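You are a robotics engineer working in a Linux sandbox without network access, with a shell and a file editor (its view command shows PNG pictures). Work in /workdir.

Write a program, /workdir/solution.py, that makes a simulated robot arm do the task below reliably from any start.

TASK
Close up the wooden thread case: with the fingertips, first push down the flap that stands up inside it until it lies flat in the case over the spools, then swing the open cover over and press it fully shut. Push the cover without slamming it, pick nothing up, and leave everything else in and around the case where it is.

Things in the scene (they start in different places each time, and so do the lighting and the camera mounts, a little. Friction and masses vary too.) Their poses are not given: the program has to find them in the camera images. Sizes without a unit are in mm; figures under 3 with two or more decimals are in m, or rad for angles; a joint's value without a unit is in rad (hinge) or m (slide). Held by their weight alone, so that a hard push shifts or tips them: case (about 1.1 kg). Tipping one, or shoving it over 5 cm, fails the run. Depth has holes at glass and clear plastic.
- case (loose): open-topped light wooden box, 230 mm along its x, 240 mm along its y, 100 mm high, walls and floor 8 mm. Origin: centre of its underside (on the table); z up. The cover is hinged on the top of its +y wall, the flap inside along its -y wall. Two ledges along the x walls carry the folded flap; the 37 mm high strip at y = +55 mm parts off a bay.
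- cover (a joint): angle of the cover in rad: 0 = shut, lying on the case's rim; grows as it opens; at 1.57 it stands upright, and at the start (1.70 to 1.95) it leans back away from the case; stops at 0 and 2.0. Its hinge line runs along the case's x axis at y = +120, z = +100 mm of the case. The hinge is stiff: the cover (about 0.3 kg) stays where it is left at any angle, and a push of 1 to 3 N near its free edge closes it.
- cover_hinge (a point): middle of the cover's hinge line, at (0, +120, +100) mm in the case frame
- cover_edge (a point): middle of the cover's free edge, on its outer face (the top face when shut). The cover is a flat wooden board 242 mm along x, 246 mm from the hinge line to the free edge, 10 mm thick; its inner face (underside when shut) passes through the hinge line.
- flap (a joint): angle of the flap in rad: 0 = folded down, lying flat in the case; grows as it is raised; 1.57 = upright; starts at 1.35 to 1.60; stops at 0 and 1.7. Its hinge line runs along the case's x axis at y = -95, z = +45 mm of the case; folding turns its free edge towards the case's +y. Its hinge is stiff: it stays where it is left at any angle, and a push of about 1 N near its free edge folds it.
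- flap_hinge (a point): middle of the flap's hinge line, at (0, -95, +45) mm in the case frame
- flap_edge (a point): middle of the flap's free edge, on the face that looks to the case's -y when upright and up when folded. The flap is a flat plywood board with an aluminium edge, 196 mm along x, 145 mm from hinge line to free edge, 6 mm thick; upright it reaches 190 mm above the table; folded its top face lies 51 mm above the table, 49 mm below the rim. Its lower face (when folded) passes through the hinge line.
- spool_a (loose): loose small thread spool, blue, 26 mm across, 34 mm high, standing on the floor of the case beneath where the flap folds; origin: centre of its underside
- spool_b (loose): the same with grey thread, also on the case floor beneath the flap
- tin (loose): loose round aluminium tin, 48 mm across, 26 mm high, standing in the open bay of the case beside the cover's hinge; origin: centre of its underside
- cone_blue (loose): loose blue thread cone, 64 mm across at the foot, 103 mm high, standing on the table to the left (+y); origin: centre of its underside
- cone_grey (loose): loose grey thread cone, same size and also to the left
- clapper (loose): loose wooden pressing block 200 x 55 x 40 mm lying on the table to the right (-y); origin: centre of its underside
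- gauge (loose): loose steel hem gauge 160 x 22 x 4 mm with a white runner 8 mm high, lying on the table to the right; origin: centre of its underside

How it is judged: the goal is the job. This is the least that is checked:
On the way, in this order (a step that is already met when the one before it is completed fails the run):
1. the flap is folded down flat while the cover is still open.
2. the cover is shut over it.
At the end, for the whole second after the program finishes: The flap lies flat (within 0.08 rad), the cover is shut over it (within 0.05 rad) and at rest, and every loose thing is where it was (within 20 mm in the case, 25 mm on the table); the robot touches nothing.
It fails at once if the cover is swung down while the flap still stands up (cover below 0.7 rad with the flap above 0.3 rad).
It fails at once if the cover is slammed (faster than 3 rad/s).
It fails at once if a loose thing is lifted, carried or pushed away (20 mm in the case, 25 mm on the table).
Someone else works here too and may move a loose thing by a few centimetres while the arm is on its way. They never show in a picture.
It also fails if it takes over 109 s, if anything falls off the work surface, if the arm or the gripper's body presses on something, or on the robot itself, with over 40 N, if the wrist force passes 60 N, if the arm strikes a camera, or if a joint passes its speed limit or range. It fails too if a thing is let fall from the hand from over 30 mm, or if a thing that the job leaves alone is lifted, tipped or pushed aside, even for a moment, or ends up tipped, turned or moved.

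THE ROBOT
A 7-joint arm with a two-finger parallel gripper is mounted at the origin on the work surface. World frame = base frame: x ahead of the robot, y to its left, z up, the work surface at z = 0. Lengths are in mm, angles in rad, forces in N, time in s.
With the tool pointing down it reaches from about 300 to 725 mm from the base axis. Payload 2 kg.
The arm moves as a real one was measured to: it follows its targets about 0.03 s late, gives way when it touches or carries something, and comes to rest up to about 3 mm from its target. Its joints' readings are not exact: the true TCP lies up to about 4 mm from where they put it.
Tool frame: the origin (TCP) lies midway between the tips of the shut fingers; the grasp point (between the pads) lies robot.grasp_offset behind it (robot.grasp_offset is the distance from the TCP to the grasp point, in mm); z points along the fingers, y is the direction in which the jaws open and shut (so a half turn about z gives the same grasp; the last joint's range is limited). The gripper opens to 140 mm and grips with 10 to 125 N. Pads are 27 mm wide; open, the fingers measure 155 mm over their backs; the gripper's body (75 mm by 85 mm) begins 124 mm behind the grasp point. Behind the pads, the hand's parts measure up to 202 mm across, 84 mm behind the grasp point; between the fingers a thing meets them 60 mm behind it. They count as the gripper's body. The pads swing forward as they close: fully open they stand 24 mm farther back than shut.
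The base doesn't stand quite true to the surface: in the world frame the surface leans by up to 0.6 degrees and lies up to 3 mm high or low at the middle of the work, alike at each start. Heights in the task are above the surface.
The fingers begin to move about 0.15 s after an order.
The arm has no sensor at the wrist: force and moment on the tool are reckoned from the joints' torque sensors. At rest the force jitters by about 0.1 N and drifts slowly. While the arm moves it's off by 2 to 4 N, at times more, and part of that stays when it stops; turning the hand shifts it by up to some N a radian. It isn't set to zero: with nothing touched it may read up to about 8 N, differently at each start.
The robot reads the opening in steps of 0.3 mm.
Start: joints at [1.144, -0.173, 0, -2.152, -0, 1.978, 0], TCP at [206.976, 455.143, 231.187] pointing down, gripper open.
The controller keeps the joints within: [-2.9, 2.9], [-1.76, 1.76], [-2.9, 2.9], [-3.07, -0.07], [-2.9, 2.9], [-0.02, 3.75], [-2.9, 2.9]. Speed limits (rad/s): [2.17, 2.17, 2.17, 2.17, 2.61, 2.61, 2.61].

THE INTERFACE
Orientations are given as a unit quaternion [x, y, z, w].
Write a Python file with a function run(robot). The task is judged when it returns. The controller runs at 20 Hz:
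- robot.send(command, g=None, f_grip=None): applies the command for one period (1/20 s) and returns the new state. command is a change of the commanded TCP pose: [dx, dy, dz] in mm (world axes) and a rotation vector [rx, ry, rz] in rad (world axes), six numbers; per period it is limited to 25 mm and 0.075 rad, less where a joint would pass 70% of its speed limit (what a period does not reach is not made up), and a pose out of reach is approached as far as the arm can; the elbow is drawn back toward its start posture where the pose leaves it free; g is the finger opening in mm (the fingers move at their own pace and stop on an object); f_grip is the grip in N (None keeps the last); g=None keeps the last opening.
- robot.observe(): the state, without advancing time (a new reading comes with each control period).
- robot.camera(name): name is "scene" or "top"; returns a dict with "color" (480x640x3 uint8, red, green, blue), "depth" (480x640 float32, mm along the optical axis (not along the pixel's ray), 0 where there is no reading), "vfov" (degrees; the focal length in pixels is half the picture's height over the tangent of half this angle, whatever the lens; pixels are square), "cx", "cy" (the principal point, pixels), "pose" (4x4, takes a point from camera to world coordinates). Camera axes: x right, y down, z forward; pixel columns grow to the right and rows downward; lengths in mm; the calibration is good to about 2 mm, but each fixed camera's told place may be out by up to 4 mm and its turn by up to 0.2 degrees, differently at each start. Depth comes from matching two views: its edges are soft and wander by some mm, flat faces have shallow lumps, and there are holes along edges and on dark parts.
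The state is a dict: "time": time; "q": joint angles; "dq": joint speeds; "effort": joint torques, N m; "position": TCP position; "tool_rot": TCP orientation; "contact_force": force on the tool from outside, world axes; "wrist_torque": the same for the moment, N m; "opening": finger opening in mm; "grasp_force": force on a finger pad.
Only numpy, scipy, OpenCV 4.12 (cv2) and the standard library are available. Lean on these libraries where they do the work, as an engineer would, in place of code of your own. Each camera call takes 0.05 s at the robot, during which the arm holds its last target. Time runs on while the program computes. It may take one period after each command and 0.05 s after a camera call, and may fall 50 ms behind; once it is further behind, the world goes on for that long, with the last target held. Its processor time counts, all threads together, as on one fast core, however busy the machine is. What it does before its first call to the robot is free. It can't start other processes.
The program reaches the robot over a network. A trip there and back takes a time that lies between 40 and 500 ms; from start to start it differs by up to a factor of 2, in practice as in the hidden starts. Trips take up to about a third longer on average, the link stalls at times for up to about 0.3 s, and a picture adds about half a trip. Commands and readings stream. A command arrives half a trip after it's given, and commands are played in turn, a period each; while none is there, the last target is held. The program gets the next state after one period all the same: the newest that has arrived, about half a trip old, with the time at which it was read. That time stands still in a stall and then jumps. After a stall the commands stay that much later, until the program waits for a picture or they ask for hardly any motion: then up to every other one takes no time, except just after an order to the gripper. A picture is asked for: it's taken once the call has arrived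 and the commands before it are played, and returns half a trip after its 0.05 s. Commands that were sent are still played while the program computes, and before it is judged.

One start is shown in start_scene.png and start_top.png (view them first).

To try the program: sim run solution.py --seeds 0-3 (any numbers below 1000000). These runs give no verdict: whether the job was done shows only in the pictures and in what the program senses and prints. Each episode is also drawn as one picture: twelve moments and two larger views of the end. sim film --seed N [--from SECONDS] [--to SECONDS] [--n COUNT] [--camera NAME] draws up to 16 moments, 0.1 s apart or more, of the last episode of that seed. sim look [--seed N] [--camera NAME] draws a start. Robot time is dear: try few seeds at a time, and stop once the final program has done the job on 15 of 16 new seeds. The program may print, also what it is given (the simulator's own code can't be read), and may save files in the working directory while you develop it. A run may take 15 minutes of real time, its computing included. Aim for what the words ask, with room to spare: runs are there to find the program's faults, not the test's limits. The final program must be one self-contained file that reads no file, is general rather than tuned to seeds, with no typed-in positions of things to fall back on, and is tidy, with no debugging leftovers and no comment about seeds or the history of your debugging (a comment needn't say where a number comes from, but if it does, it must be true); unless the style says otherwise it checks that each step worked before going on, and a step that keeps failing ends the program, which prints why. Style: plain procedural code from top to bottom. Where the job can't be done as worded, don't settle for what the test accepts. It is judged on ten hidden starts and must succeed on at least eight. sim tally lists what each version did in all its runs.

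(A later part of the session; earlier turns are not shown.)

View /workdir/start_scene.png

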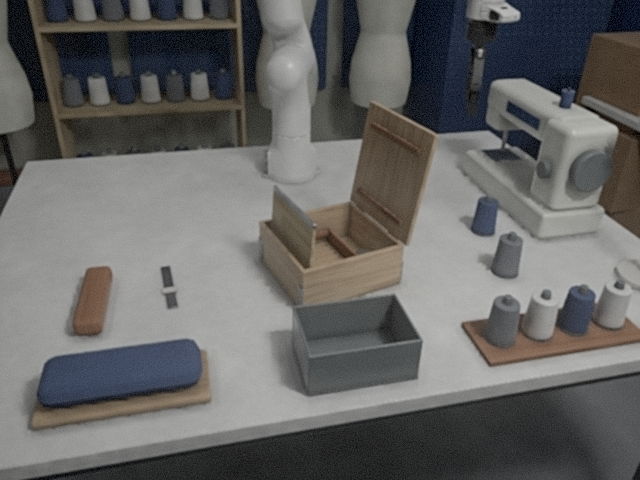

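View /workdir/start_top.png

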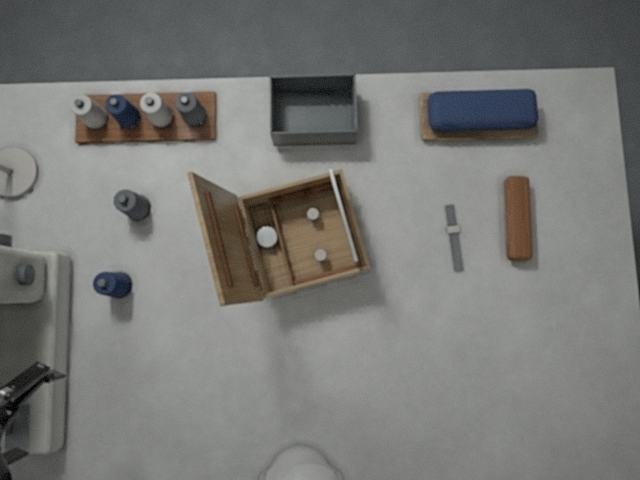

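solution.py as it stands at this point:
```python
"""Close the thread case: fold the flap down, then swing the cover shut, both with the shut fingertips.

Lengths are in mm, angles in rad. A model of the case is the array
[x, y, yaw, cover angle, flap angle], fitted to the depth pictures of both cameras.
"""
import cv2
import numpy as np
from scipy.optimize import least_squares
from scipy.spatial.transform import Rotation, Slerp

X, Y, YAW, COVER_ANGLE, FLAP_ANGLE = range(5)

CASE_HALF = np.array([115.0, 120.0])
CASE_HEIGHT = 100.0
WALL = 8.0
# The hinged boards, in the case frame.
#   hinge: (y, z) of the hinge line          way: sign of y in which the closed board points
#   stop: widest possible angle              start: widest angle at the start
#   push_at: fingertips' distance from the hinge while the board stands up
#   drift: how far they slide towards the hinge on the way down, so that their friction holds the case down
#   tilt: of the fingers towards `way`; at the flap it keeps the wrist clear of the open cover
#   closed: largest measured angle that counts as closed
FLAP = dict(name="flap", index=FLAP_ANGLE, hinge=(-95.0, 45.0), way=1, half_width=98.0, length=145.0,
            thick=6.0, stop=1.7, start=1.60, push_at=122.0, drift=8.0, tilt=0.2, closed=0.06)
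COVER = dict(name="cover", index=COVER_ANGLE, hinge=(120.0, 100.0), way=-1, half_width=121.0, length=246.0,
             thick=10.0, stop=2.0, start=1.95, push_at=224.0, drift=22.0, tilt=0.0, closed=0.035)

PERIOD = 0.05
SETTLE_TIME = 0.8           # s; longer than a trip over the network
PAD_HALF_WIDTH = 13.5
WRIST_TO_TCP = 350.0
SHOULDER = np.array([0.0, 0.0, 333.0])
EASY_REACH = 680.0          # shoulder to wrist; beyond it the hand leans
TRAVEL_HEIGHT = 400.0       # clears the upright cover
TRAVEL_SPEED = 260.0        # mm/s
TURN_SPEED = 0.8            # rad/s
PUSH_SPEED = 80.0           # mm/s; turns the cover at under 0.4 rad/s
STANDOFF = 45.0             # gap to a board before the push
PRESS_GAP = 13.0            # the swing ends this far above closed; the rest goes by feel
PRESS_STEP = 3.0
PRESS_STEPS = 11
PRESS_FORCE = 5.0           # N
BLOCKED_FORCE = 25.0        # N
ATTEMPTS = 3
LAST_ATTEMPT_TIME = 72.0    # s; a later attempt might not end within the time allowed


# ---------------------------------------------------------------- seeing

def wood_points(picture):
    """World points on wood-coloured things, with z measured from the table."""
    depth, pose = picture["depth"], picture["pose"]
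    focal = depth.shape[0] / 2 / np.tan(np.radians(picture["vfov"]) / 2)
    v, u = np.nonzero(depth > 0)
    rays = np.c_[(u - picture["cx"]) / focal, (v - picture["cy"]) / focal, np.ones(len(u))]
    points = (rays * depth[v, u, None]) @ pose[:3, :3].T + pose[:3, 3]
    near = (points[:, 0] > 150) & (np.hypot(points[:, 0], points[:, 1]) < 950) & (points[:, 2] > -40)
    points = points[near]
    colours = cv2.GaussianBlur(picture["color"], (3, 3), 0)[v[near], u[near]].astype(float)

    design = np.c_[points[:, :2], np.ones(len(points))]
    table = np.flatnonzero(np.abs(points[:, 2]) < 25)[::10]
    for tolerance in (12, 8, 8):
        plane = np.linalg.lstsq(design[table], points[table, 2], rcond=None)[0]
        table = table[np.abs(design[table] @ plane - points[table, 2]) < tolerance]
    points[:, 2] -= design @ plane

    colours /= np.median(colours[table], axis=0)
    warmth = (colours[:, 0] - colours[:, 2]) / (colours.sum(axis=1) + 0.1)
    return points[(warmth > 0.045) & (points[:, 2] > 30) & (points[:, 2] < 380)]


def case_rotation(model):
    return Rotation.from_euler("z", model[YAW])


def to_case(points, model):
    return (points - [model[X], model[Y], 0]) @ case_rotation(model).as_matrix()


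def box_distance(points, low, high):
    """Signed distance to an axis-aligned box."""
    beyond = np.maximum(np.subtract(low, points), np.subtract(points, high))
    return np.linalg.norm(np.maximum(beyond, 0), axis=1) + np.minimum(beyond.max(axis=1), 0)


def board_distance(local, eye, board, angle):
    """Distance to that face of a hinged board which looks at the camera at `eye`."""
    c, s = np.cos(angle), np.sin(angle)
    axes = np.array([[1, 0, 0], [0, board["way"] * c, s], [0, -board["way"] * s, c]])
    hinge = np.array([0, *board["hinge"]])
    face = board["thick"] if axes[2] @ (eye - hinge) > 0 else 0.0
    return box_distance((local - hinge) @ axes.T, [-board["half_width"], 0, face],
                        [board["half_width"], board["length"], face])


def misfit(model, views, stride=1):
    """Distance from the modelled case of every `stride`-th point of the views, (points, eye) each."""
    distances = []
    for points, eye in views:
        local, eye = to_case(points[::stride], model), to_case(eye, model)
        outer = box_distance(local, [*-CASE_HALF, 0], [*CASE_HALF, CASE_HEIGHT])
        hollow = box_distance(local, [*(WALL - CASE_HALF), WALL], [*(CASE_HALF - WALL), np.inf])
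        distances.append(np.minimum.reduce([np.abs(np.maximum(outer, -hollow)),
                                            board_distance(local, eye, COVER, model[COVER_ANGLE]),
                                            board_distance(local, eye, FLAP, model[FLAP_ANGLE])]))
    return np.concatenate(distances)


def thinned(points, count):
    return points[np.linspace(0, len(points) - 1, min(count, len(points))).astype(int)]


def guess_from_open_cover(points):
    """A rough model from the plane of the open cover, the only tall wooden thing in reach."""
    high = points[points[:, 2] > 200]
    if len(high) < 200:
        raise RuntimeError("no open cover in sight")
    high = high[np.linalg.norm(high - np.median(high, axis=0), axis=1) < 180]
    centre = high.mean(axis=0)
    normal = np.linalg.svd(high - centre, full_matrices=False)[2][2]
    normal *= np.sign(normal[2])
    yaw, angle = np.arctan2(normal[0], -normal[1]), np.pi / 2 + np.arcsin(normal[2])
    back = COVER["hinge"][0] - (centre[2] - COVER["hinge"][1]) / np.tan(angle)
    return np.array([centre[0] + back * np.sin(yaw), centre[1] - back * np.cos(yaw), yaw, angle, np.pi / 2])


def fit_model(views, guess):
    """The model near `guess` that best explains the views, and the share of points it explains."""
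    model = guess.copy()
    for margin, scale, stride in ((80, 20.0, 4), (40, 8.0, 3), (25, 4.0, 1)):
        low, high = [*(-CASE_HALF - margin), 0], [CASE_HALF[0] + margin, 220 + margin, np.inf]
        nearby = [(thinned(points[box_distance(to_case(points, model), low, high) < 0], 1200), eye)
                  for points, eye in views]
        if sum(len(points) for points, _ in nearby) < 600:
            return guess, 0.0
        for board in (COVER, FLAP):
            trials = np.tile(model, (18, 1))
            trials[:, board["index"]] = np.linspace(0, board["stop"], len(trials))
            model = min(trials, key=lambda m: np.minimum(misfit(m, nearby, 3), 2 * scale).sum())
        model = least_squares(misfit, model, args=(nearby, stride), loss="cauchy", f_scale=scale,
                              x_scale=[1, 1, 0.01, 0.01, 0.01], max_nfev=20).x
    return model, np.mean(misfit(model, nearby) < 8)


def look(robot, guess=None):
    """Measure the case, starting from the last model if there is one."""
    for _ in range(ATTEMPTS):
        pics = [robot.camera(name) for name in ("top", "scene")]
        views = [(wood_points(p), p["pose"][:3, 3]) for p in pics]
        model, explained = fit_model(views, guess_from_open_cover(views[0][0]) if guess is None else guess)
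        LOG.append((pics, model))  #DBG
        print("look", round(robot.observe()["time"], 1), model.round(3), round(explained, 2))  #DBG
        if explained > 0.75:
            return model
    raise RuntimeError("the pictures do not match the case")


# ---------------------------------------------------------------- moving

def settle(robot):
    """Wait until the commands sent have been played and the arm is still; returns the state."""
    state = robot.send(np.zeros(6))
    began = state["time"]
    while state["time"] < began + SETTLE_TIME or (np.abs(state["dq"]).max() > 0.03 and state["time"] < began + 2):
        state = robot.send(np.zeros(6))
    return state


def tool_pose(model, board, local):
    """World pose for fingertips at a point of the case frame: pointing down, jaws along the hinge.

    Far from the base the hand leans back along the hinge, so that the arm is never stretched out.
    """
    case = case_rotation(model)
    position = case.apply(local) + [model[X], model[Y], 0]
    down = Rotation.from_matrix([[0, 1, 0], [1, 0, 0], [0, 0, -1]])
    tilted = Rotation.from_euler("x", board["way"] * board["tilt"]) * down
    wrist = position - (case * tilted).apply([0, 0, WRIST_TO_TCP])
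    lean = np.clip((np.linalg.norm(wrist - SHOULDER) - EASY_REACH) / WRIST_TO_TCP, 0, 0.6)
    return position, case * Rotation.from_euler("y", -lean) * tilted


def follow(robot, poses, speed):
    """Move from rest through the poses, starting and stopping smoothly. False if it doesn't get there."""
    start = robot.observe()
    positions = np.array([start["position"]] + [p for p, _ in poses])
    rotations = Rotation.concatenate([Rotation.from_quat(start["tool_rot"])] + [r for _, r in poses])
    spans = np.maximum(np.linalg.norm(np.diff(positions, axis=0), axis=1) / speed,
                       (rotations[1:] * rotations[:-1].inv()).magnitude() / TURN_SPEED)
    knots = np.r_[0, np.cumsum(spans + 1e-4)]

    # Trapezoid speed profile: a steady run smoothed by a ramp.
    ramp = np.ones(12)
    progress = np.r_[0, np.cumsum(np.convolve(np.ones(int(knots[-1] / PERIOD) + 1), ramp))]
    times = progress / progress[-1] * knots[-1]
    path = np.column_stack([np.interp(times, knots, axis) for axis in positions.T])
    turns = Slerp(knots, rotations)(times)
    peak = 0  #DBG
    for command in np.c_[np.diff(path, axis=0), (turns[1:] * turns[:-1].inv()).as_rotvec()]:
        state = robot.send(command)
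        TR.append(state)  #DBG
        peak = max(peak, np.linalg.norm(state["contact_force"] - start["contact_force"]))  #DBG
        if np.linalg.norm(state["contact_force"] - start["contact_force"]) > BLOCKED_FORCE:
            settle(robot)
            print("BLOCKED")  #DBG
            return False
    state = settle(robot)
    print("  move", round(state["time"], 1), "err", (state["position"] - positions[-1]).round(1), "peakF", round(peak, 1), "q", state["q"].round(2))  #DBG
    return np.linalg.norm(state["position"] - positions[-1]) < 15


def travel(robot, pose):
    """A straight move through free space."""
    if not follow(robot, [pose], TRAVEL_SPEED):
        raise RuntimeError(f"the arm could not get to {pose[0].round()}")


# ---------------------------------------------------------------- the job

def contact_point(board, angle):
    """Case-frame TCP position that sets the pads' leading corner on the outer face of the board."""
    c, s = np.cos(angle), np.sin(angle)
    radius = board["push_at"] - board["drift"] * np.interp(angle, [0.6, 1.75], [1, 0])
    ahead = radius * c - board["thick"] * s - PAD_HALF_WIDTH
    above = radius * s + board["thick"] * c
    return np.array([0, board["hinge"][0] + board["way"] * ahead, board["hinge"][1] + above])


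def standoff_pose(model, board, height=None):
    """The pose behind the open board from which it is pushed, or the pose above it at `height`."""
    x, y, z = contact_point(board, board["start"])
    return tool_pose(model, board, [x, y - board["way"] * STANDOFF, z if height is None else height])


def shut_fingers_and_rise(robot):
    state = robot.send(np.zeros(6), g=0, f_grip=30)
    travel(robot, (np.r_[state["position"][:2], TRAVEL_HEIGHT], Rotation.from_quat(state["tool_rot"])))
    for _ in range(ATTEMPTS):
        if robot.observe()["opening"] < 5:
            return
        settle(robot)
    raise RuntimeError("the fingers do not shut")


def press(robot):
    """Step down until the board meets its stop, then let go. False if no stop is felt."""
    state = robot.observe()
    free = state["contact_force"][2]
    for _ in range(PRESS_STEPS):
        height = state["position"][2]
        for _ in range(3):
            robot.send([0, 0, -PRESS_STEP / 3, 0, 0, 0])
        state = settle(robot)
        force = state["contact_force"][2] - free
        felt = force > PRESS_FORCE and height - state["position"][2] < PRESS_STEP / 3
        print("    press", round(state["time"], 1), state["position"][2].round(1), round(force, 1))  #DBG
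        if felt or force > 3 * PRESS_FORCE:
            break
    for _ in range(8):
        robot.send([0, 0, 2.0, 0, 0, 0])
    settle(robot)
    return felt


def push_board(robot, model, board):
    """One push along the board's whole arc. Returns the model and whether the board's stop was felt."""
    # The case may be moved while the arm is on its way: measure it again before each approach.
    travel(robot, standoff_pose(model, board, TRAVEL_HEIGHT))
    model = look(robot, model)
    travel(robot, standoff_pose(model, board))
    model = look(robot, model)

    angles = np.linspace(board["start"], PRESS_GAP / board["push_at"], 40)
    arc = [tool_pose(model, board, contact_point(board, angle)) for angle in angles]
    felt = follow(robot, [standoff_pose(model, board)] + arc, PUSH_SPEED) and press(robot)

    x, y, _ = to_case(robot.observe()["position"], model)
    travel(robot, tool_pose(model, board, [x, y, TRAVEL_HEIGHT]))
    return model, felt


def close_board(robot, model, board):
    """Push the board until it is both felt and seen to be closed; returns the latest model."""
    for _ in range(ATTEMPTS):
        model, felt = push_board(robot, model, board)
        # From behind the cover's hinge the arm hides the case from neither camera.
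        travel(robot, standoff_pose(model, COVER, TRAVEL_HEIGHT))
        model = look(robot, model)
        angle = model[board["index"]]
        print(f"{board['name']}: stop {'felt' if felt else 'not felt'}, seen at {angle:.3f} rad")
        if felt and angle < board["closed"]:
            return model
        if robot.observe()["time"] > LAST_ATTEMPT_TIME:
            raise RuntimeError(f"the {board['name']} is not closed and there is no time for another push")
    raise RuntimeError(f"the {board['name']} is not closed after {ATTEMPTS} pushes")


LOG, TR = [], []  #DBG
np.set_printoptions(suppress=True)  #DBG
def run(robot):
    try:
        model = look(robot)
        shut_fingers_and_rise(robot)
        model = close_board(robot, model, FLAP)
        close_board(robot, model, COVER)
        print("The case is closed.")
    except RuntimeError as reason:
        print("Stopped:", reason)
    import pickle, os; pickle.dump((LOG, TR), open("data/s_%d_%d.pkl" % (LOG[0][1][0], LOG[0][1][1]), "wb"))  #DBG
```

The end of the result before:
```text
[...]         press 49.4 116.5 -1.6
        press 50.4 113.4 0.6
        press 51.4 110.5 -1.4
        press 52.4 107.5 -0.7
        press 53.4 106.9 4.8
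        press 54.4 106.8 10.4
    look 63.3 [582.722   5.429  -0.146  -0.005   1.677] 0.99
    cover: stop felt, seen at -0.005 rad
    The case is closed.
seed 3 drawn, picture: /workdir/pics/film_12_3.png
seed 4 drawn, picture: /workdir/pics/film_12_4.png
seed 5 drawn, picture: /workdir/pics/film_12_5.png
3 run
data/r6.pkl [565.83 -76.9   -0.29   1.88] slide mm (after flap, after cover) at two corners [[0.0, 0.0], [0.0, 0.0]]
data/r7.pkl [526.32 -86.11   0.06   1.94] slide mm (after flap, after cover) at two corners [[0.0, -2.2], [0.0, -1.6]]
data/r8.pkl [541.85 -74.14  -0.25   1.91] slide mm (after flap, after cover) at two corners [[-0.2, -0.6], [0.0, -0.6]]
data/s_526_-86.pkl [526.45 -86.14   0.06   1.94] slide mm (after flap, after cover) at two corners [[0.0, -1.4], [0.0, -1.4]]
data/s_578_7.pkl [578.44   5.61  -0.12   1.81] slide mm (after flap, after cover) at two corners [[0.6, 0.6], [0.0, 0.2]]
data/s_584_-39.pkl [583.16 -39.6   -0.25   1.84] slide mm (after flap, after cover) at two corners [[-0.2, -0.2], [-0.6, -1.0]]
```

```bash
cd /workdir; cat > sh.py <<'E'
import pickle,sys,glob
from solution import *
for fn in sorted(glob.glob('data/[rs]*.pkl')):
    L,TR=pickle.load(open(fn,'rb'));o=[]
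    for pics,m in L:
        V=[(wood_points(p),p['pose'][:3,3]) for p in pics]
        o.append(tuple(int(sum((board_distance(to_case(P,m),to_case(e,m),b,0.0)<6).sum() for P,e in V)) for b in(FLAP,COVER)))
    pics,m=L[-2];p=pics[0];f=240/np.tan(np.radians(p['vfov'])/2)
    c=(case_rotation(m).apply([0,-20,51])+[m[0],m[1],0]-p['pose'][:3,3])@p['pose'][:3,:3];u,v=int(c[0]/c[2]*f+320),int(c[1]/c[2]*f+236)
    col=p['color'][v-15:v+15,u-15:u+15].reshape(-1,3).mean(0);t=np.median(p['color'][330:400,380:500].reshape(-1,3),0);n=col/t
    print(fn,o,col.round(),round((n[0]-n[2])/n.sum(),3))
E
python3 sh.py
```

```text
data/r6.pkl [(157, 353), (170, 336), (131, 314), (2610, 111), (6452, 246), (6515, 248), (0, 7712)] [173. 155. 124.] 0.087
data/r7.pkl [(169, 325), (185, 299), (141, 342), (6207, 113), (6226, 138), (6277, 126), (0, 15515)] [162. 145. 115.] 0.09
data/r8.pkl [(154, 228), (160, 192), (170, 207), (6228, 156), (6198, 167), (6202, 167), (17, 15505)] [108.  94.  72.] 0.117
data/s_526_-86.pkl [(169, 325), (185, 299), (203, 264), (6217, 112), (6307, 176), (6276, 126), (0, 15513)] [162. 145. 115.] 0.09
data/s_578_7.pkl [(250, 464), (233, 384), (267, 374), (6630, 240), (6257, 211), (6397, 258), (3, 15696)] [127. 112.  88.] 0.107
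data/s_584_-39.pkl [(151, 364), (164, 262), (141, 220), (6078, 215), (6124, 238), (6085, 216), (15, 15450)] [161. 145. 111.] 0.099
```

```bash
cd /workdir; python3 - <<'E'
s=open('solution.py').read()
s=s.replace('''    return model, np.mean(misfit(model, nearby) < 8)
''','''    explained = np.mean(misfit(model, nearby) < 8)

    # A board that is hidden or seen edge-on must never pass for a closed one.
    for board in (COVER, FLAP):
        distances = [board_distance(to_case(points, model), to_case(eye, model), board, model[board["index"]])
                     for points, eye in views]
        if np.count_nonzero(np.concatenate(distances) < 6) < 1500:
            model[board["index"]] = board["stop"]
    return model, explained
''')
s=s.replace('''        if robot.observe()["time"] > LAST_ATTEMPT_TIME:
            raise RuntimeError(f"the {board['name']} is not closed and there is no time for another push")
''','')
s=s.replace('''        model, felt = push_board(robot, model, board)
''','''        if robot.observe()["time"] > LAST_ATTEMPT_TIME:
            raise RuntimeError(f"the {board['name']} is not closed and there is no time left to push it")
        model, felt = push_board(robot, model, board)
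''')
s=s.replace('''seen at {angle:.3f} rad")''','''seen at {angle:.3f} rad; {describe(model)}")''')
s=s.replace('''        model = look(robot)
''','''        model = look(robot)
        print(f"found: {describe(model)}, cover at {model[COVER_ANGLE]:.2f} rad")
''')
s=s.replace('''def look(robot''','''def describe(model):
    return f"case at ({model[X]:.0f}, {model[Y]:.0f}) mm, turned {model[YAW]:.2f} rad"


def look(robot''')
s=s.replace('pics = [robot','pictures = [robot').replace('for p in pics]','for p in pictures]').replace('LOG.append((pics,','LOG.append((pictures,')
open('dbg.py','w').write(s)
s=''.join(l for l in s.splitlines(True) if '#DBG' not in l)
open('solution.py','w').write(s)
E
cat solution.py; cat > t3.py <<'E'
import pickle,glob
from solution import *
np.set_printoptions(suppress=True,precision=3)
L,_=pickle.load(open('data/s_584_-39.pkl','rb'));g=L[0][1]
for pics,m in L:
    g,e=fit_model([(wood_points(p),p['pose'][:3,3]) for p in pics],g+[25,-30,.1,0,0]);print(g,m,round(e,2))
E
python3 t3.py
```

```text
"""Close the thread case: fold the flap down, then swing the cover shut, both with the shut fingertips.

Lengths are in mm, angles in rad. A model of the case is the array
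[x, y, yaw, cover angle, flap angle], fitted to the depth pictures of both cameras.
"""
import cv2
import numpy as np
from scipy.optimize import least_squares
from scipy.spatial.transform import Rotation, Slerp

X, Y, YAW, COVER_ANGLE, FLAP_ANGLE = range(5)

CASE_HALF = np.array([115.0, 120.0])
CASE_HEIGHT = 100.0
WALL = 8.0
# The hinged boards, in the case frame.
#   hinge: (y, z) of the hinge line          way: sign of y in which the closed board points
#   stop: widest possible angle              start: widest angle at the start
#   push_at: fingertips' distance from the hinge while the board stands up
#   drift: how far they slide towards the hinge on the way down, so that their friction holds the case down
#   tilt: of the fingers towards `way`; at the flap it keeps the wrist clear of the open cover
#   closed: largest measured angle that counts as closed
FLAP = dict(name="flap", index=FLAP_ANGLE, hinge=(-95.0, 45.0), way=1, half_width=98.0, length=145.0,
            thick=6.0, stop=1.7, start=1.60, push_at=122.0, drift=8.0, tilt=0.2, closed=0.06)
COVER = dict(name="cover", index=COVER_ANGLE, hinge=(120.0, 100.0), way=-1, half_width=121.0, length=246.0,
             thick=10.0, stop=2.0, start=1.95, push_at=224.0, drift=22.0, tilt=0.0, closed=0.035)

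PERIOD = 0.05
SETTLE_TIME = 0.8           # s; longer than a trip over the network
PAD_HALF_WIDTH = 13.5
WRIST_TO_TCP = 350.0
SHOULDER = np.array([0.0, 0.0, 333.0])
EASY_REACH = 680.0          # shoulder to wrist; beyond it the hand leans
TRAVEL_HEIGHT = 400.0       # clears the upright cover
TRAVEL_SPEED = 260.0        # mm/s
TURN_SPEED = 0.8            # rad/s
PUSH_SPEED = 80.0           # mm/s; turns the cover at under 0.4 rad/s
STANDOFF = 45.0             # gap to a board before the push
PRESS_GAP = 13.0            # the swing ends this far above closed; the rest goes by feel
PRESS_STEP = 3.0
PRESS_STEPS = 11
PRESS_FORCE = 5.0           # N
BLOCKED_FORCE = 25.0        # N
ATTEMPTS = 3
LAST_ATTEMPT_TIME = 72.0    # s; a later attempt might not end within the time allowed


# ---------------------------------------------------------------- seeing

def wood_points(picture):
    """World points on wood-coloured things, with z measured from the table."""
    depth, pose = picture["depth"], picture["pose"]
    focal = depth.shape[0] / 2 / np.tan(np.radians(picture["vfov"]) / 2)
    v, u = np.nonzero(depth > 0)
    rays = np.c_[(u - picture["cx"]) / focal, (v - picture["cy"]) / focal, np.ones(len(u))]
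    points = (rays * depth[v, u, None]) @ pose[:3, :3].T + pose[:3, 3]
    near = (points[:, 0] > 150) & (np.hypot(points[:, 0], points[:, 1]) < 950) & (points[:, 2] > -40)
    points = points[near]
    colours = cv2.GaussianBlur(picture["color"], (3, 3), 0)[v[near], u[near]].astype(float)

    design = np.c_[points[:, :2], np.ones(len(points))]
    table = np.flatnonzero(np.abs(points[:, 2]) < 25)[::10]
    for tolerance in (12, 8, 8):
        plane = np.linalg.lstsq(design[table], points[table, 2], rcond=None)[0]
        table = table[np.abs(design[table] @ plane - points[table, 2]) < tolerance]
    points[:, 2] -= design @ plane

    colours /= np.median(colours[table], axis=0)
    warmth = (colours[:, 0] - colours[:, 2]) / (colours.sum(axis=1) + 0.1)
    return points[(warmth > 0.045) & (points[:, 2] > 30) & (points[:, 2] < 380)]


def case_rotation(model):
    return Rotation.from_euler("z", model[YAW])


def to_case(points, model):
    return (points - [model[X], model[Y], 0]) @ case_rotation(model).as_matrix()


def box_distance(points, low, high):
    """Signed distance to an axis-aligned box."""
    beyond = np.maximum(np.subtract(low, points), np.subtract(points, high))
    return np.linalg.norm(np.maximum(beyond, 0), axis=1) + np.minimum(beyond.max(axis=1), 0)


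def board_distance(local, eye, board, angle):
    """Distance to that face of a hinged board which looks at the camera at `eye`."""
    c, s = np.cos(angle), np.sin(angle)
    axes = np.array([[1, 0, 0], [0, board["way"] * c, s], [0, -board["way"] * s, c]])
    hinge = np.array([0, *board["hinge"]])
    face = board["thick"] if axes[2] @ (eye - hinge) > 0 else 0.0
    return box_distance((local - hinge) @ axes.T, [-board["half_width"], 0, face],
                        [board["half_width"], board["length"], face])


def misfit(model, views, stride=1):
    """Distance from the modelled case of every `stride`-th point of the views, (points, eye) each."""
    distances = []
    for points, eye in views:
        local, eye = to_case(points[::stride], model), to_case(eye, model)
        outer = box_distance(local, [*-CASE_HALF, 0], [*CASE_HALF, CASE_HEIGHT])
        hollow = box_distance(local, [*(WALL - CASE_HALF), WALL], [*(CASE_HALF - WALL), np.inf])
        distances.append(np.minimum.reduce([np.abs(np.maximum(outer, -hollow)),
                                            board_distance(local, eye, COVER, model[COVER_ANGLE]),
                                            board_distance(local, eye, FLAP, model[FLAP_ANGLE])]))
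    return np.concatenate(distances)


def thinned(points, count):
    return points[np.linspace(0, len(points) - 1, min(count, len(points))).astype(int)]


def guess_from_open_cover(points):
    """A rough model from the plane of the open cover, the only tall wooden thing in reach."""
    high = points[points[:, 2] > 200]
    if len(high) < 200:
        raise RuntimeError("no open cover in sight")
    high = high[np.linalg.norm(high - np.median(high, axis=0), axis=1) < 180]
    centre = high.mean(axis=0)
    normal = np.linalg.svd(high - centre, full_matrices=False)[2][2]
    normal *= np.sign(normal[2])
    yaw, angle = np.arctan2(normal[0], -normal[1]), np.pi / 2 + np.arcsin(normal[2])
    back = COVER["hinge"][0] - (centre[2] - COVER["hinge"][1]) / np.tan(angle)
    return np.array([centre[0] + back * np.sin(yaw), centre[1] - back * np.cos(yaw), yaw, angle, np.pi / 2])


def fit_model(views, guess):
    """The model near `guess` that best explains the views, and the share of points it explains."""
    model = guess.copy()
    for margin, scale, stride in ((80, 20.0, 4), (40, 8.0, 3), (25, 4.0, 1)):
        low, high = [*(-CASE_HALF - margin), 0], [CASE_HALF[0] + margin, 220 + margin, np.inf]
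        nearby = [(thinned(points[box_distance(to_case(points, model), low, high) < 0], 1200), eye)
                  for points, eye in views]
        if sum(len(points) for points, _ in nearby) < 600:
            return guess, 0.0
        for board in (COVER, FLAP):
            trials = np.tile(model, (18, 1))
            trials[:, board["index"]] = np.linspace(0, board["stop"], len(trials))
            model = min(trials, key=lambda m: np.minimum(misfit(m, nearby, 3), 2 * scale).sum())
        model = least_squares(misfit, model, args=(nearby, stride), loss="cauchy", f_scale=scale,
                              x_scale=[1, 1, 0.01, 0.01, 0.01], max_nfev=20).x
    explained = np.mean(misfit(model, nearby) < 8)

    # A board that is hidden or seen edge-on must never pass for a closed one.
    for board in (COVER, FLAP):
        distances = [board_distance(to_case(points, model), to_case(eye, model), board, model[board["index"]])
                     for points, eye in views]
        if np.count_nonzero(np.concatenate(distances) < 6) < 1500:
            model[board["index"]] = board["stop"]
    return model, explained


def describe(model):
    return f"case at ({model[X]:.0f}, {model[Y]:.0f}) mm, turned {model[YAW]:.2f} rad"


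def look(robot, guess=None):
    """Measure the case, starting from the last model if there is one."""
    for _ in range(ATTEMPTS):
        pictures = [robot.camera(name) for name in ("top", "scene")]
        views = [(wood_points(p), p["pose"][:3, 3]) for p in pictures]
        model, explained = fit_model(views, guess_from_open_cover(views[0][0]) if guess is None else guess)
        if explained > 0.75:
            return model
    raise RuntimeError("the pictures do not match the case")


# ---------------------------------------------------------------- moving

def settle(robot):
    """Wait until the commands sent have been played and the arm is still; returns the state."""
    state = robot.send(np.zeros(6))
    began = state["time"]
    while state["time"] < began + SETTLE_TIME or (np.abs(state["dq"]).max() > 0.03 and state["time"] < began + 2):
        state = robot.send(np.zeros(6))
    return state


def tool_pose(model, board, local):
    """World pose for fingertips at a point of the case frame: pointing down, jaws along the hinge.

    Far from the base the hand leans back along the hinge, so that the arm is never stretched out.
    """
    case = case_rotation(model)
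    position = case.apply(local) + [model[X], model[Y], 0]
    down = Rotation.from_matrix([[0, 1, 0], [1, 0, 0], [0, 0, -1]])
    tilted = Rotation.from_euler("x", board["way"] * board["tilt"]) * down
    wrist = position - (case * tilted).apply([0, 0, WRIST_TO_TCP])
    lean = np.clip((np.linalg.norm(wrist - SHOULDER) - EASY_REACH) / WRIST_TO_TCP, 0, 0.6)
    return position, case * Rotation.from_euler("y", -lean) * tilted


def follow(robot, poses, speed):
    """Move from rest through the poses, starting and stopping smoothly. False if it doesn't get there."""
    start = robot.observe()
    positions = np.array([start["position"]] + [p for p, _ in poses])
    rotations = Rotation.concatenate([Rotation.from_quat(start["tool_rot"])] + [r for _, r in poses])
    spans = np.maximum(np.linalg.norm(np.diff(positions, axis=0), axis=1) / speed,
                       (rotations[1:] * rotations[:-1].inv()).magnitude() / TURN_SPEED)
    knots = np.r_[0, np.cumsum(spans + 1e-4)]

    # Trapezoid speed profile: a steady run smoothed by a ramp.
    ramp = np.ones(12)
    progress = np.r_[0, np.cumsum(np.convolve(np.ones(int(knots[-1] / PERIOD) + 1), ramp))]
    times = progress / progress[-1] * knots[-1]
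    path = np.column_stack([np.interp(times, knots, axis) for axis in positions.T])
    turns = Slerp(knots, rotations)(times)
    for command in np.c_[np.diff(path, axis=0), (turns[1:] * turns[:-1].inv()).as_rotvec()]:
        state = robot.send(command)
        if np.linalg.norm(state["contact_force"] - start["contact_force"]) > BLOCKED_FORCE:
            settle(robot)
            return False
    state = settle(robot)
    return np.linalg.norm(state["position"] - positions[-1]) < 15


def travel(robot, pose):
    """A straight move through free space."""
    if not follow(robot, [pose], TRAVEL_SPEED):
        raise RuntimeError(f"the arm could not get to {pose[0].round()}")


# ---------------------------------------------------------------- the job

def contact_point(board, angle):
    """Case-frame TCP position that sets the pads' leading corner on the outer face of the board."""
    c, s = np.cos(angle), np.sin(angle)
    radius = board["push_at"] - board["drift"] * np.interp(angle, [0.6, 1.75], [1, 0])
    ahead = radius * c - board["thick"] * s - PAD_HALF_WIDTH
    above = radius * s + board["thick"] * c
    return np.array([0, board["hinge"][0] + board["way"] * ahead, board["hinge"][1] + above])


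def standoff_pose(model, board, height=None):
    """The pose behind the open board from which it is pushed, or the pose above it at `height`."""
    x, y, z = contact_point(board, board["start"])
    return tool_pose(model, board, [x, y - board["way"] * STANDOFF, z if height is None else height])


def shut_fingers_and_rise(robot):
    state = robot.send(np.zeros(6), g=0, f_grip=30)
    travel(robot, (np.r_[state["position"][:2], TRAVEL_HEIGHT], Rotation.from_quat(state["tool_rot"])))
    for _ in range(ATTEMPTS):
        if robot.observe()["opening"] < 5:
            return
        settle(robot)
    raise RuntimeError("the fingers do not shut")


def press(robot):
    """Step down until the board meets its stop, then let go. False if no stop is felt."""
    state = robot.observe()
    free = state["contact_force"][2]
    for _ in range(PRESS_STEPS):
        height = state["position"][2]
        for _ in range(3):
            robot.send([0, 0, -PRESS_STEP / 3, 0, 0, 0])
        state = settle(robot)
        force = state["contact_force"][2] - free
        felt = force > PRESS_FORCE and height - state["position"][2] < PRESS_STEP / 3
        if felt or force > 3 * PRESS_FORCE:
            break
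    for _ in range(8):
        robot.send([0, 0, 2.0, 0, 0, 0])
    settle(robot)
    return felt


def push_board(robot, model, board):
    """One push along the board's whole arc. Returns the model and whether the board's stop was felt."""
    # The case may be moved while the arm is on its way: measure it again before each approach.
    travel(robot, standoff_pose(model, board, TRAVEL_HEIGHT))
    model = look(robot, model)
    travel(robot, standoff_pose(model, board))
    model = look(robot, model)

    angles = np.linspace(board["start"], PRESS_GAP / board["push_at"], 40)
    arc = [tool_pose(model, board, contact_point(board, angle)) for angle in angles]
    felt = follow(robot, [standoff_pose(model, board)] + arc, PUSH_SPEED) and press(robot)

    x, y, _ = to_case(robot.observe()["position"], model)
    travel(robot, tool_pose(model, board, [x, y, TRAVEL_HEIGHT]))
    return model, felt


def close_board(robot, model, board):
    """Push the board until it is both felt and seen to be closed; returns the latest model."""
    for _ in range(ATTEMPTS):
        if robot.observe()["time"] > LAST_ATTEMPT_TIME:
            raise RuntimeError(f"the {board['name']} is not closed and there is no time left to push it")
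        model, felt = push_board(robot, model, board)
        # From behind the cover's hinge the arm hides the case from neither camera.
        travel(robot, standoff_pose(model, COVER, TRAVEL_HEIGHT))
        model = look(robot, model)
        angle = model[board["index"]]
        print(f"{board['name']}: stop {'felt' if felt else 'not felt'}, seen at {angle:.3f} rad; {describe(model)}")
        if felt and angle < board["closed"]:
            return model
    raise RuntimeError(f"the {board['name']} is not closed after {ATTEMPTS} pushes")


def run(robot):
    try:
        model = look(robot)
        print(f"found: {describe(model)}, cover at {model[COVER_ANGLE]:.2f} rad")
        shut_fingers_and_rise(robot)
        model = close_board(robot, model, FLAP)
        close_board(robot, model, COVER)
        print("The case is closed.")
    except RuntimeError as reason:
        print("Stopped:", reason)
[584.475 -39.914  -0.253   1.839   1.7  ] [584.475 -39.914  -0.253   1.839   1.423] 0.94
[583.968 -39.084  -0.253   1.839   1.7  ] [582.651 -38.661  -0.252   1.839  -0.135] 0.95
[583.16  -39.597  -0.248   1.84    1.7  ] [583.16  -39.597  -0.248   1.84    0.258] 0.93
[579.217 -37.51   -0.252   1.836  -0.006] [583.521 -39.451  -0.244   1.841  -0.011] 0.93
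[581.8   -39.067  -0.246   1.839  -0.01 ] [583.5   -39.419  -0.242   1.838  -0.009] 0.95
[583.048 -39.997  -0.25    1.842  -0.011] [583.045 -40.009  -0.25    1.842  -0.011] 0.95
[583.664 -43.749  -0.245  -0.002   0.507] [583.822 -43.51   -0.243  -0.002   0.509] 0.99
```

```bash
cd /workdir; sim run solution.py --seeds 100-107
```

```text
seed 100: ran (62.16 s, 1.18 s of it while the program computed)
  peaks (forces smoothed over 0.04 s; joint_speed as a share of its limit): {'wrist_N': 8.03, 'joint_speed': 0.34}
  printed:
    found: case at (582, -31) mm, turned -0.26 rad, cover at 1.86 rad
    flap: stop felt, seen at -0.007 rad; case at (582, -29) mm, turned -0.25 rad
    cover: stop felt, seen at -0.004 rad; case at (580, -35) mm, turned -0.28 rad
    The case is closed.
seed 101: ran (64.18 s, 1.12 s of it while the program computed)
  peaks (forces smoothed over 0.04 s; joint_speed as a share of its limit): {'wrist_N': 7.64, 'joint_speed': 0.48}
  printed:
    found: case at (588, -64) mm, turned 0.06 rad, cover at 1.90 rad
    flap: stop felt, seen at -0.008 rad; case at (588, -64) mm, turned 0.06 rad
    cover: stop felt, seen at -0.003 rad; case at (593, -63) mm, turned 0.07 rad
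    The case is closed.
seed 102: ran (64.59 s, 1.35 s of it while the program computed)
  peaks (forces smoothed over 0.04 s; joint_speed as a share of its limit): {'wrist_N': 10.17, 'joint_speed': 0.36}
  printed:
    found: case at (531, -27) mm, turned -0.12 rad, cover at 1.79 rad
    flap: stop felt, seen at -0.001 rad; case at (530, -26) mm, turned -0.12 rad
    cover: stop felt, seen at -0.002 rad; case at (532, -27) mm, turned -0.12 rad
    The case is closed.
seed 103: ran (62.6 s, 1.35 s of it while the program computed)
  peaks (forces smoothed over 0.04 s; joint_speed as a share of its limit): {'wrist_N': 13.24, 'joint_speed': 0.64}
  printed:
    found: case at (544, -85) mm, turned 0.20 rad, cover at 1.83 rad
    flap: stop felt, seen at -0.002 rad; case at (544, -87) mm, turned 0.20 rad
    cover: stop felt, seen at -0.002 rad; case at (546, -89) mm, turned 0.20 rad
    The case is closed.
seed 104: ran (61.45 s, 1.09 s of it while the program computed)
  peaks (forces smoothed over 0.04 s; joint_speed as a share of its limit): {'wrist_N': 10.32, 'joint_speed': 0.33}
  printed:
    found: case at (583, -10) mm, turned -0.22 rad, cover at 1.77 rad
    flap: stop felt, seen at -0.016 rad; case at (583, -10) mm, turned -0.22 rad
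    cover: stop felt, seen at -0.007 rad; case at (584, -11) mm, turned -0.23 rad
    The case is closed.
seed 105: ran (62.89 s, 1.5 s of it while the program computed)
  peaks (forces smoothed over 0.04 s; joint_speed as a share of its limit): {'wrist_N': 11.02, 'joint_speed': 0.36}
  printed:
    found: case at (567, 37) mm, turned -0.01 rad, cover at 1.84 rad
    flap: stop felt, seen at -0.011 rad; case at (567, 37) mm, turned -0.01 rad
    cover: stop felt, seen at -0.005 rad; case at (569, 35) mm, turned 0.01 rad
    The case is closed.
seed 106: ran (65.68 s, 1.2 s of it while the program computed)
  peaks (forces smoothed over 0.04 s; joint_speed as a share of its limit): {'wrist_N': 9.38, 'joint_speed': 0.55}
  printed:
    found: case at (592, -118) mm, turned -0.02 rad, cover at 1.78 rad
    flap: stop felt, seen at -0.017 rad; case at (591, -119) mm, turned -0.02 rad
    cover: stop felt, seen at -0.008 rad; case at (592, -117) mm, turned -0.02 rad
    The case is closed.
seed 107: ran (61.24 s, 1.28 s of it while the program computed)
  peaks (forces smoothed over 0.04 s; joint_speed as a share of its limit): {'wrist_N': 8.01, 'joint_speed': 0.48}
  printed:
    found: case at (571, -47) mm, turned 0.14 rad, cover at 1.71 rad
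    flap: stop felt, seen at -0.016 rad; case at (571, -47) mm, turned 0.14 rad
    cover: stop felt, seen at -0.006 rad; case at (572, -48) mm, turned 0.16 rad
    The case is closed.
seed 100 drawn, picture: /workdir/pics/film_20_100.png
seed 101 drawn, picture: /workdir/pics/film_20_101.png
seed 102 drawn, picture: /workdir/pics/film_20_102.png
seed 103 drawn, picture: /workdir/pics/film_20_103.png
seed 104 drawn, picture: /workdir/pics/film_20_104.png
seed 105 drawn, picture: /workdir/pics/film_20_105.png
seed 106 drawn, picture: /workdir/pics/film_20_106.png
seed 107 drawn, picture: /workdir/pics/film_20_107.png
8 run
```

View /workdir/pics/film_20_103.png

View /workdir/pics/film_20_105.png

```bash
cd /workdir; python3 - <<'E'
import pickle,glob,numpy as np
lim=np.array([2.17]*4+[2.61]*3)
for fn in glob.glob('data/s_*.pkl'):
    _,TR=pickle.load(open(fn,'rb'));d=np.array([abs(s['dq'])/lim for s in TR]);i,j=np.unravel_index(d.argmax(),d.shape)
    print(fn,d.max(0).round(2),TR[i]['time'],TR[i]['q'].round(2),TR[i]['position'].round())
E
```

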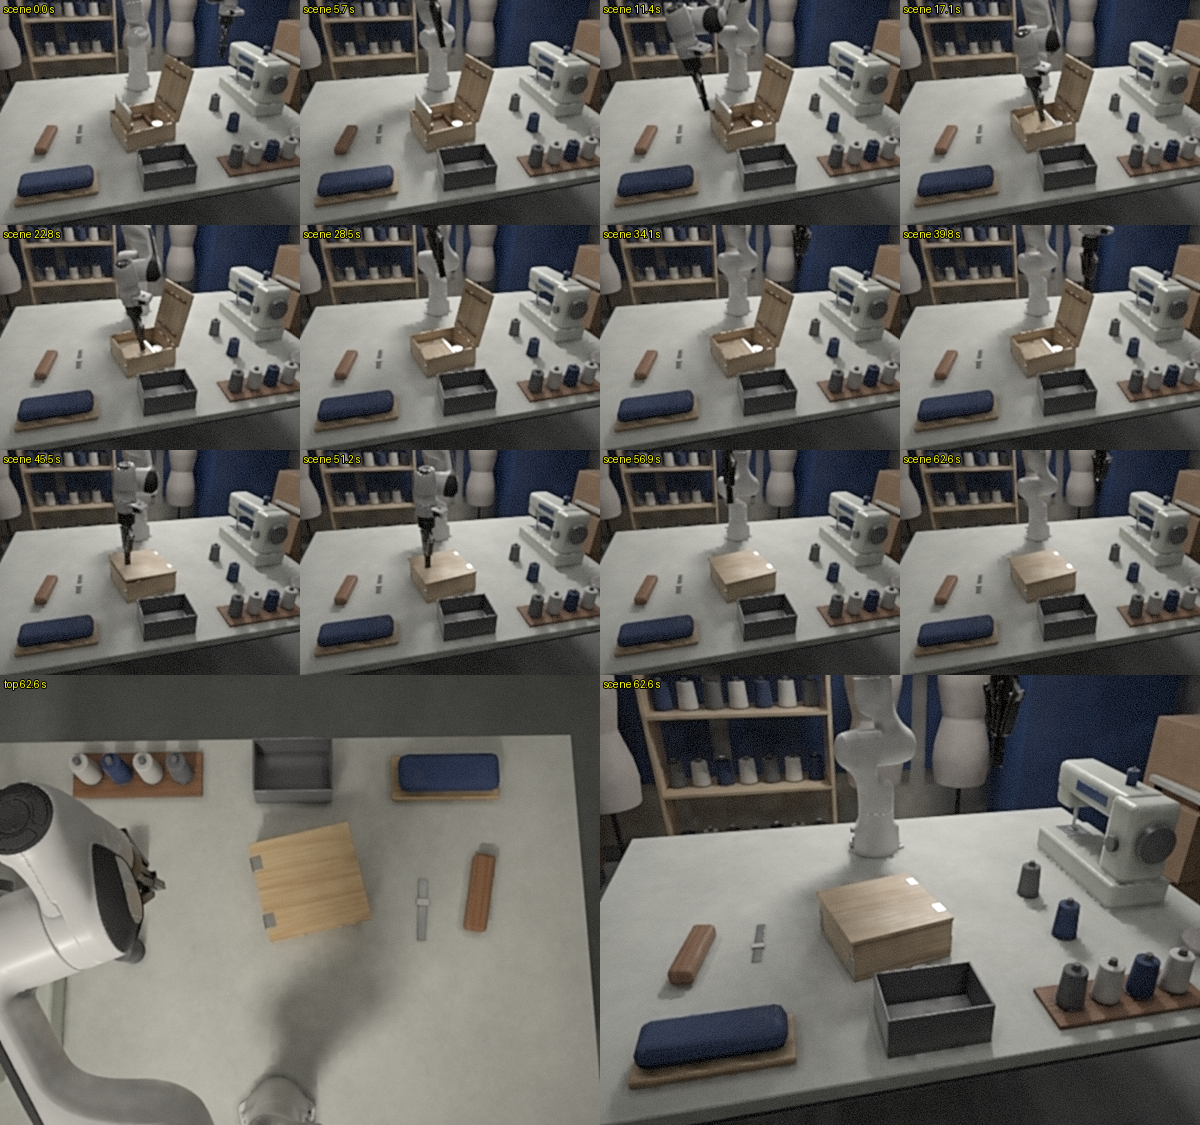

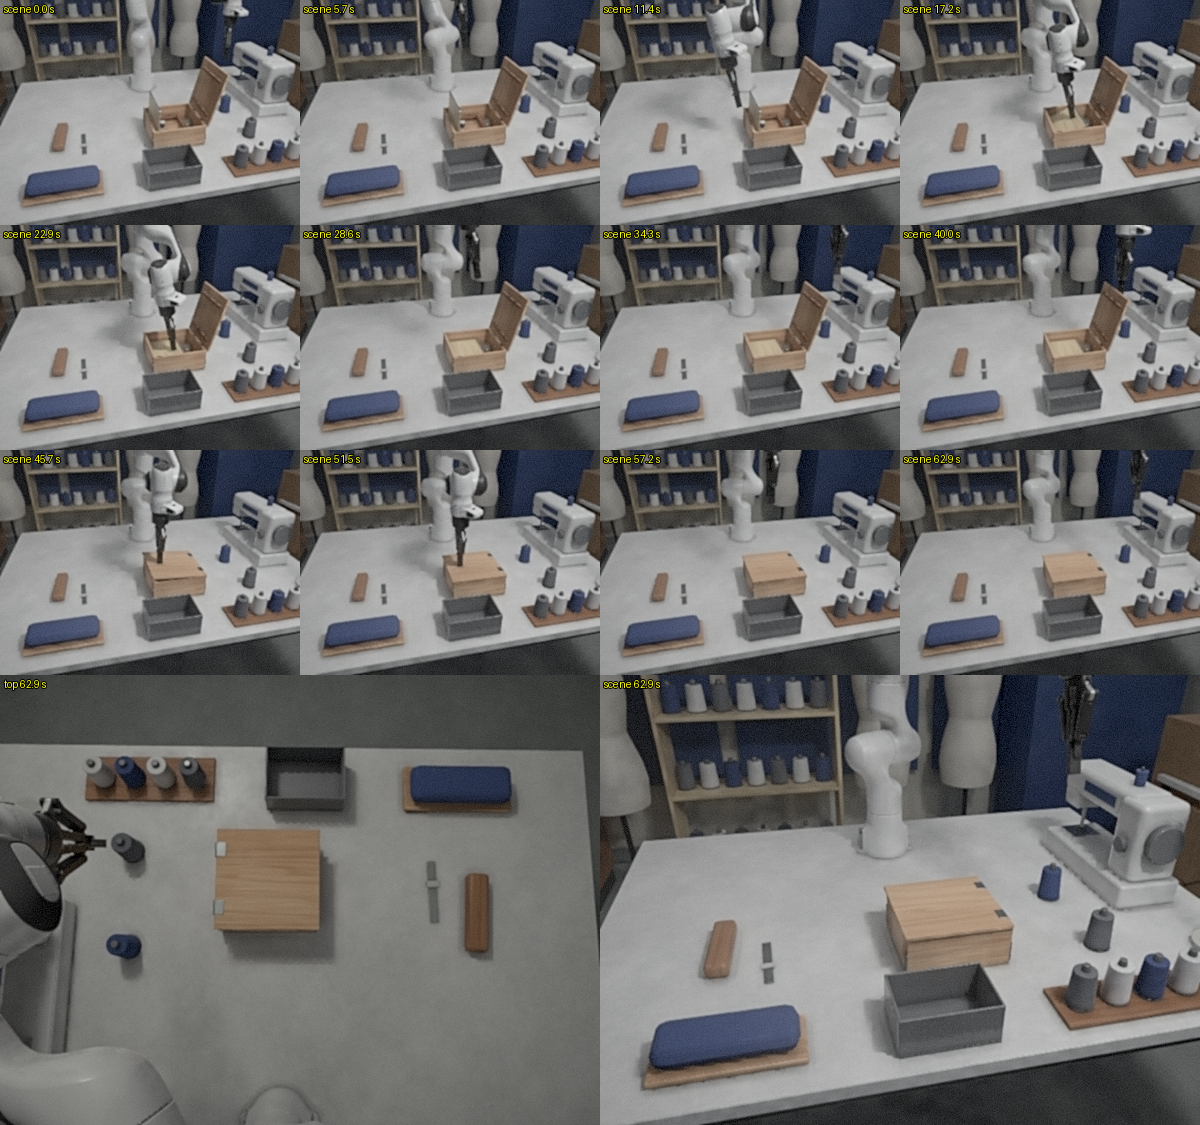

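```text
data/s_526_-86.pkl [0.29 0.48 0.33 0.32 0.36 0.25 0.41] 6.475 [ 0.53 -0.16 -0.98 -1.67  0.12  1.66 -2.07] [ 516. -208.  398.]
data/s_578_7.pkl [0.17 0.33 0.19 0.3  0.22 0.25 0.33] 6.3083 [ 0.54 -0.25 -0.72 -1.77  0.01  1.68 -1.59] [521. -95. 399.]
data/s_584_-39.pkl [0.18 0.35 0.2  0.3  0.22 0.25 0.32] 6.4417 [ 0.48 -0.23 -0.76 -1.75  0.02  1.68 -1.59] [ 516. -147.  399.]
```

```bash
cd /workdir; python3 - <<'E'
s=open('solution.py').read()
s=s.replace("TRAVEL_SPEED = 260.0","TRAVEL_SPEED = 200.0").replace("LAST_ATTEMPT_TIME = 72.0","LAST_ATTEMPT_TIME = 70.0")
s=s.replace("False if it doesn't get there.","False if something is in the way.")
s=s.replace('''    state = settle(robot)
    return np.linalg.norm(state["position"] - positions[-1]) < 15
''','''    settle(robot)
    return True


def arrived(robot, pose):
    return np.linalg.norm(robot.observe()["position"] - pose[0]) < 10
''')
s=s.replace('''    """A straight move through free space."""
    if not follow(robot, [pose], TRAVEL_SPEED):
        raise RuntimeError(f"the arm could not get to {pose[0].round()}")
''','''    """A straight move through free space; what the joints' speed limits cut off is made up."""
    for _ in range(ATTEMPTS):
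        if not follow(robot, [pose], TRAVEL_SPEED):
            raise RuntimeError(f"the arm met something on its way to {pose[0].round()}")
        if arrived(robot, pose):
            return
    raise RuntimeError(f"the arm cannot reach {pose[0].round()}")
''')
s=s.replace('''    felt = follow(robot, [standoff_pose(model, board)] + arc, PUSH_SPEED) and press(robot)
''','''    swung = follow(robot, [standoff_pose(model, board)] + arc, PUSH_SPEED) and arrived(robot, arc[-1])
    felt = swung and press(robot)
''')
s=s.replace("turns the cover at under 0.4 rad/s","turns the cover at about 0.4 rad/s")
open('solution.py','w').write(s)
E
sim run solution.py --seeds 200-207
```

```text
seed 200: ran (65.88 s, 1.48 s of it while the program computed)
  peaks (forces smoothed over 0.04 s; joint_speed as a share of its limit): {'wrist_N': 8.27, 'joint_speed': 0.27}
  printed:
    found: case at (563, -16) mm, turned -0.19 rad, cover at 1.89 rad
    flap: stop felt, seen at -0.012 rad; case at (565, -16) mm, turned -0.19 rad
    cover: stop felt, seen at -0.003 rad; case at (565, -24) mm, turned -0.20 rad
    The case is closed.
seed 201: ran (65.21 s, 1.17 s of it while the program computed)
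  peaks (forces smoothed over 0.04 s; joint_speed as a share of its limit): {'wrist_N': 7.74, 'joint_speed': 0.32}
  printed:
    found: case at (592, -36) mm, turned 0.06 rad, cover at 1.85 rad
    flap: stop felt, seen at -0.007 rad; case at (593, -34) mm, turned 0.07 rad
    cover: stop felt, seen at -0.006 rad; case at (599, -49) mm, turned 0.05 rad
    The case is closed.
seed 202: ran (63.87 s, 1.18 s of it while the program computed)
  peaks (forces smoothed over 0.04 s; joint_speed as a share of its limit): {'wrist_N': 9.95, 'joint_speed': 0.34}
  printed:
    found: case at (543, -50) mm, turned 0.12 rad, cover at 1.76 rad
    flap: stop felt, seen at -0.017 rad; case at (545, -50) mm, turned 0.12 rad
    cover: stop felt, seen at -0.009 rad; case at (544, -53) mm, turned 0.13 rad
    The case is closed.
seed 203: ran (65.4 s, 1.36 s of it while the program computed)
  peaks (forces smoothed over 0.04 s; joint_speed as a share of its limit): {'wrist_N': 9.6, 'joint_speed': 0.29}
  printed:
    found: case at (578, -64) mm, turned -0.16 rad, cover at 1.84 rad
    flap: stop felt, seen at -0.004 rad; case at (578, -64) mm, turned -0.16 rad
    cover: stop felt, seen at -0.003 rad; case at (579, -65) mm, turned -0.18 rad
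    The case is closed.
seed 204: ran (63.15 s, 1.32 s of it while the program computed)
  peaks (forces smoothed over 0.04 s; joint_speed as a share of its limit): {'wrist_N': 8.73, 'joint_speed': 0.26}
  printed:
    found: case at (558, 6) mm, turned -0.17 rad, cover at 1.81 rad
    flap: stop felt, seen at 0.002 rad; case at (559, 6) mm, turned -0.16 rad
    cover: stop felt, seen at -0.005 rad; case at (559, 5) mm, turned -0.17 rad
    The case is closed.
seed 205: ran (66.1 s, 1.46 s of it while the program computed)
  peaks (forces smoothed over 0.04 s; joint_speed as a share of its limit): {'wrist_N': 12.83, 'joint_speed': 0.34}
  printed:
    found: case at (586, -83) mm, turned -0.18 rad, cover at 1.93 rad
    flap: stop felt, seen at -0.013 rad; case at (584, -83) mm, turned -0.18 rad
    cover: stop felt, seen at -0.005 rad; case at (589, -85) mm, turned -0.19 rad
    The case is closed.
seed 206: ran (66.62 s, 1.5 s of it while the program computed)
  peaks (forces smoothed over 0.04 s; joint_speed as a share of its limit): {'wrist_N': 9.56, 'joint_speed': 0.3}
  printed:
    found: case at (579, -58) mm, turned -0.10 rad, cover at 1.73 rad
    flap: stop felt, seen at -0.008 rad; case at (582, -59) mm, turned -0.10 rad
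    cover: stop felt, seen at -0.004 rad; case at (580, -59) mm, turned -0.12 rad
    The case is closed.
seed 207: ran (64.96 s, 1.07 s of it while the program computed)
  peaks (forces smoothed over 0.04 s; joint_speed as a share of its limit): {'wrist_N': 8.31, 'joint_speed': 0.32}
  printed:
    found: case at (539, -40) mm, turned 0.05 rad, cover at 1.87 rad
    flap: stop felt, seen at -0.015 rad; case at (538, -41) mm, turned 0.05 rad
    cover: stop felt, seen at -0.005 rad; case at (538, -43) mm, turned 0.05 rad
    The case is closed.
seed 200 drawn, picture: /workdir/pics/film_28_200.png
seed 201 drawn, picture: /workdir/pics/film_28_201.png
seed 202 drawn, picture: /workdir/pics/film_28_202.png
seed 203 drawn, picture: /workdir/pics/film_28_203.png
seed 204 drawn, picture: /workdir/pics/film_28_204.png
seed 205 drawn, picture: /workdir/pics/film_28_205.png
seed 206 drawn, picture: /workdir/pics/film_28_206.png
seed 207 drawn, picture: /workdir/pics/film_28_207.png
8 run
```

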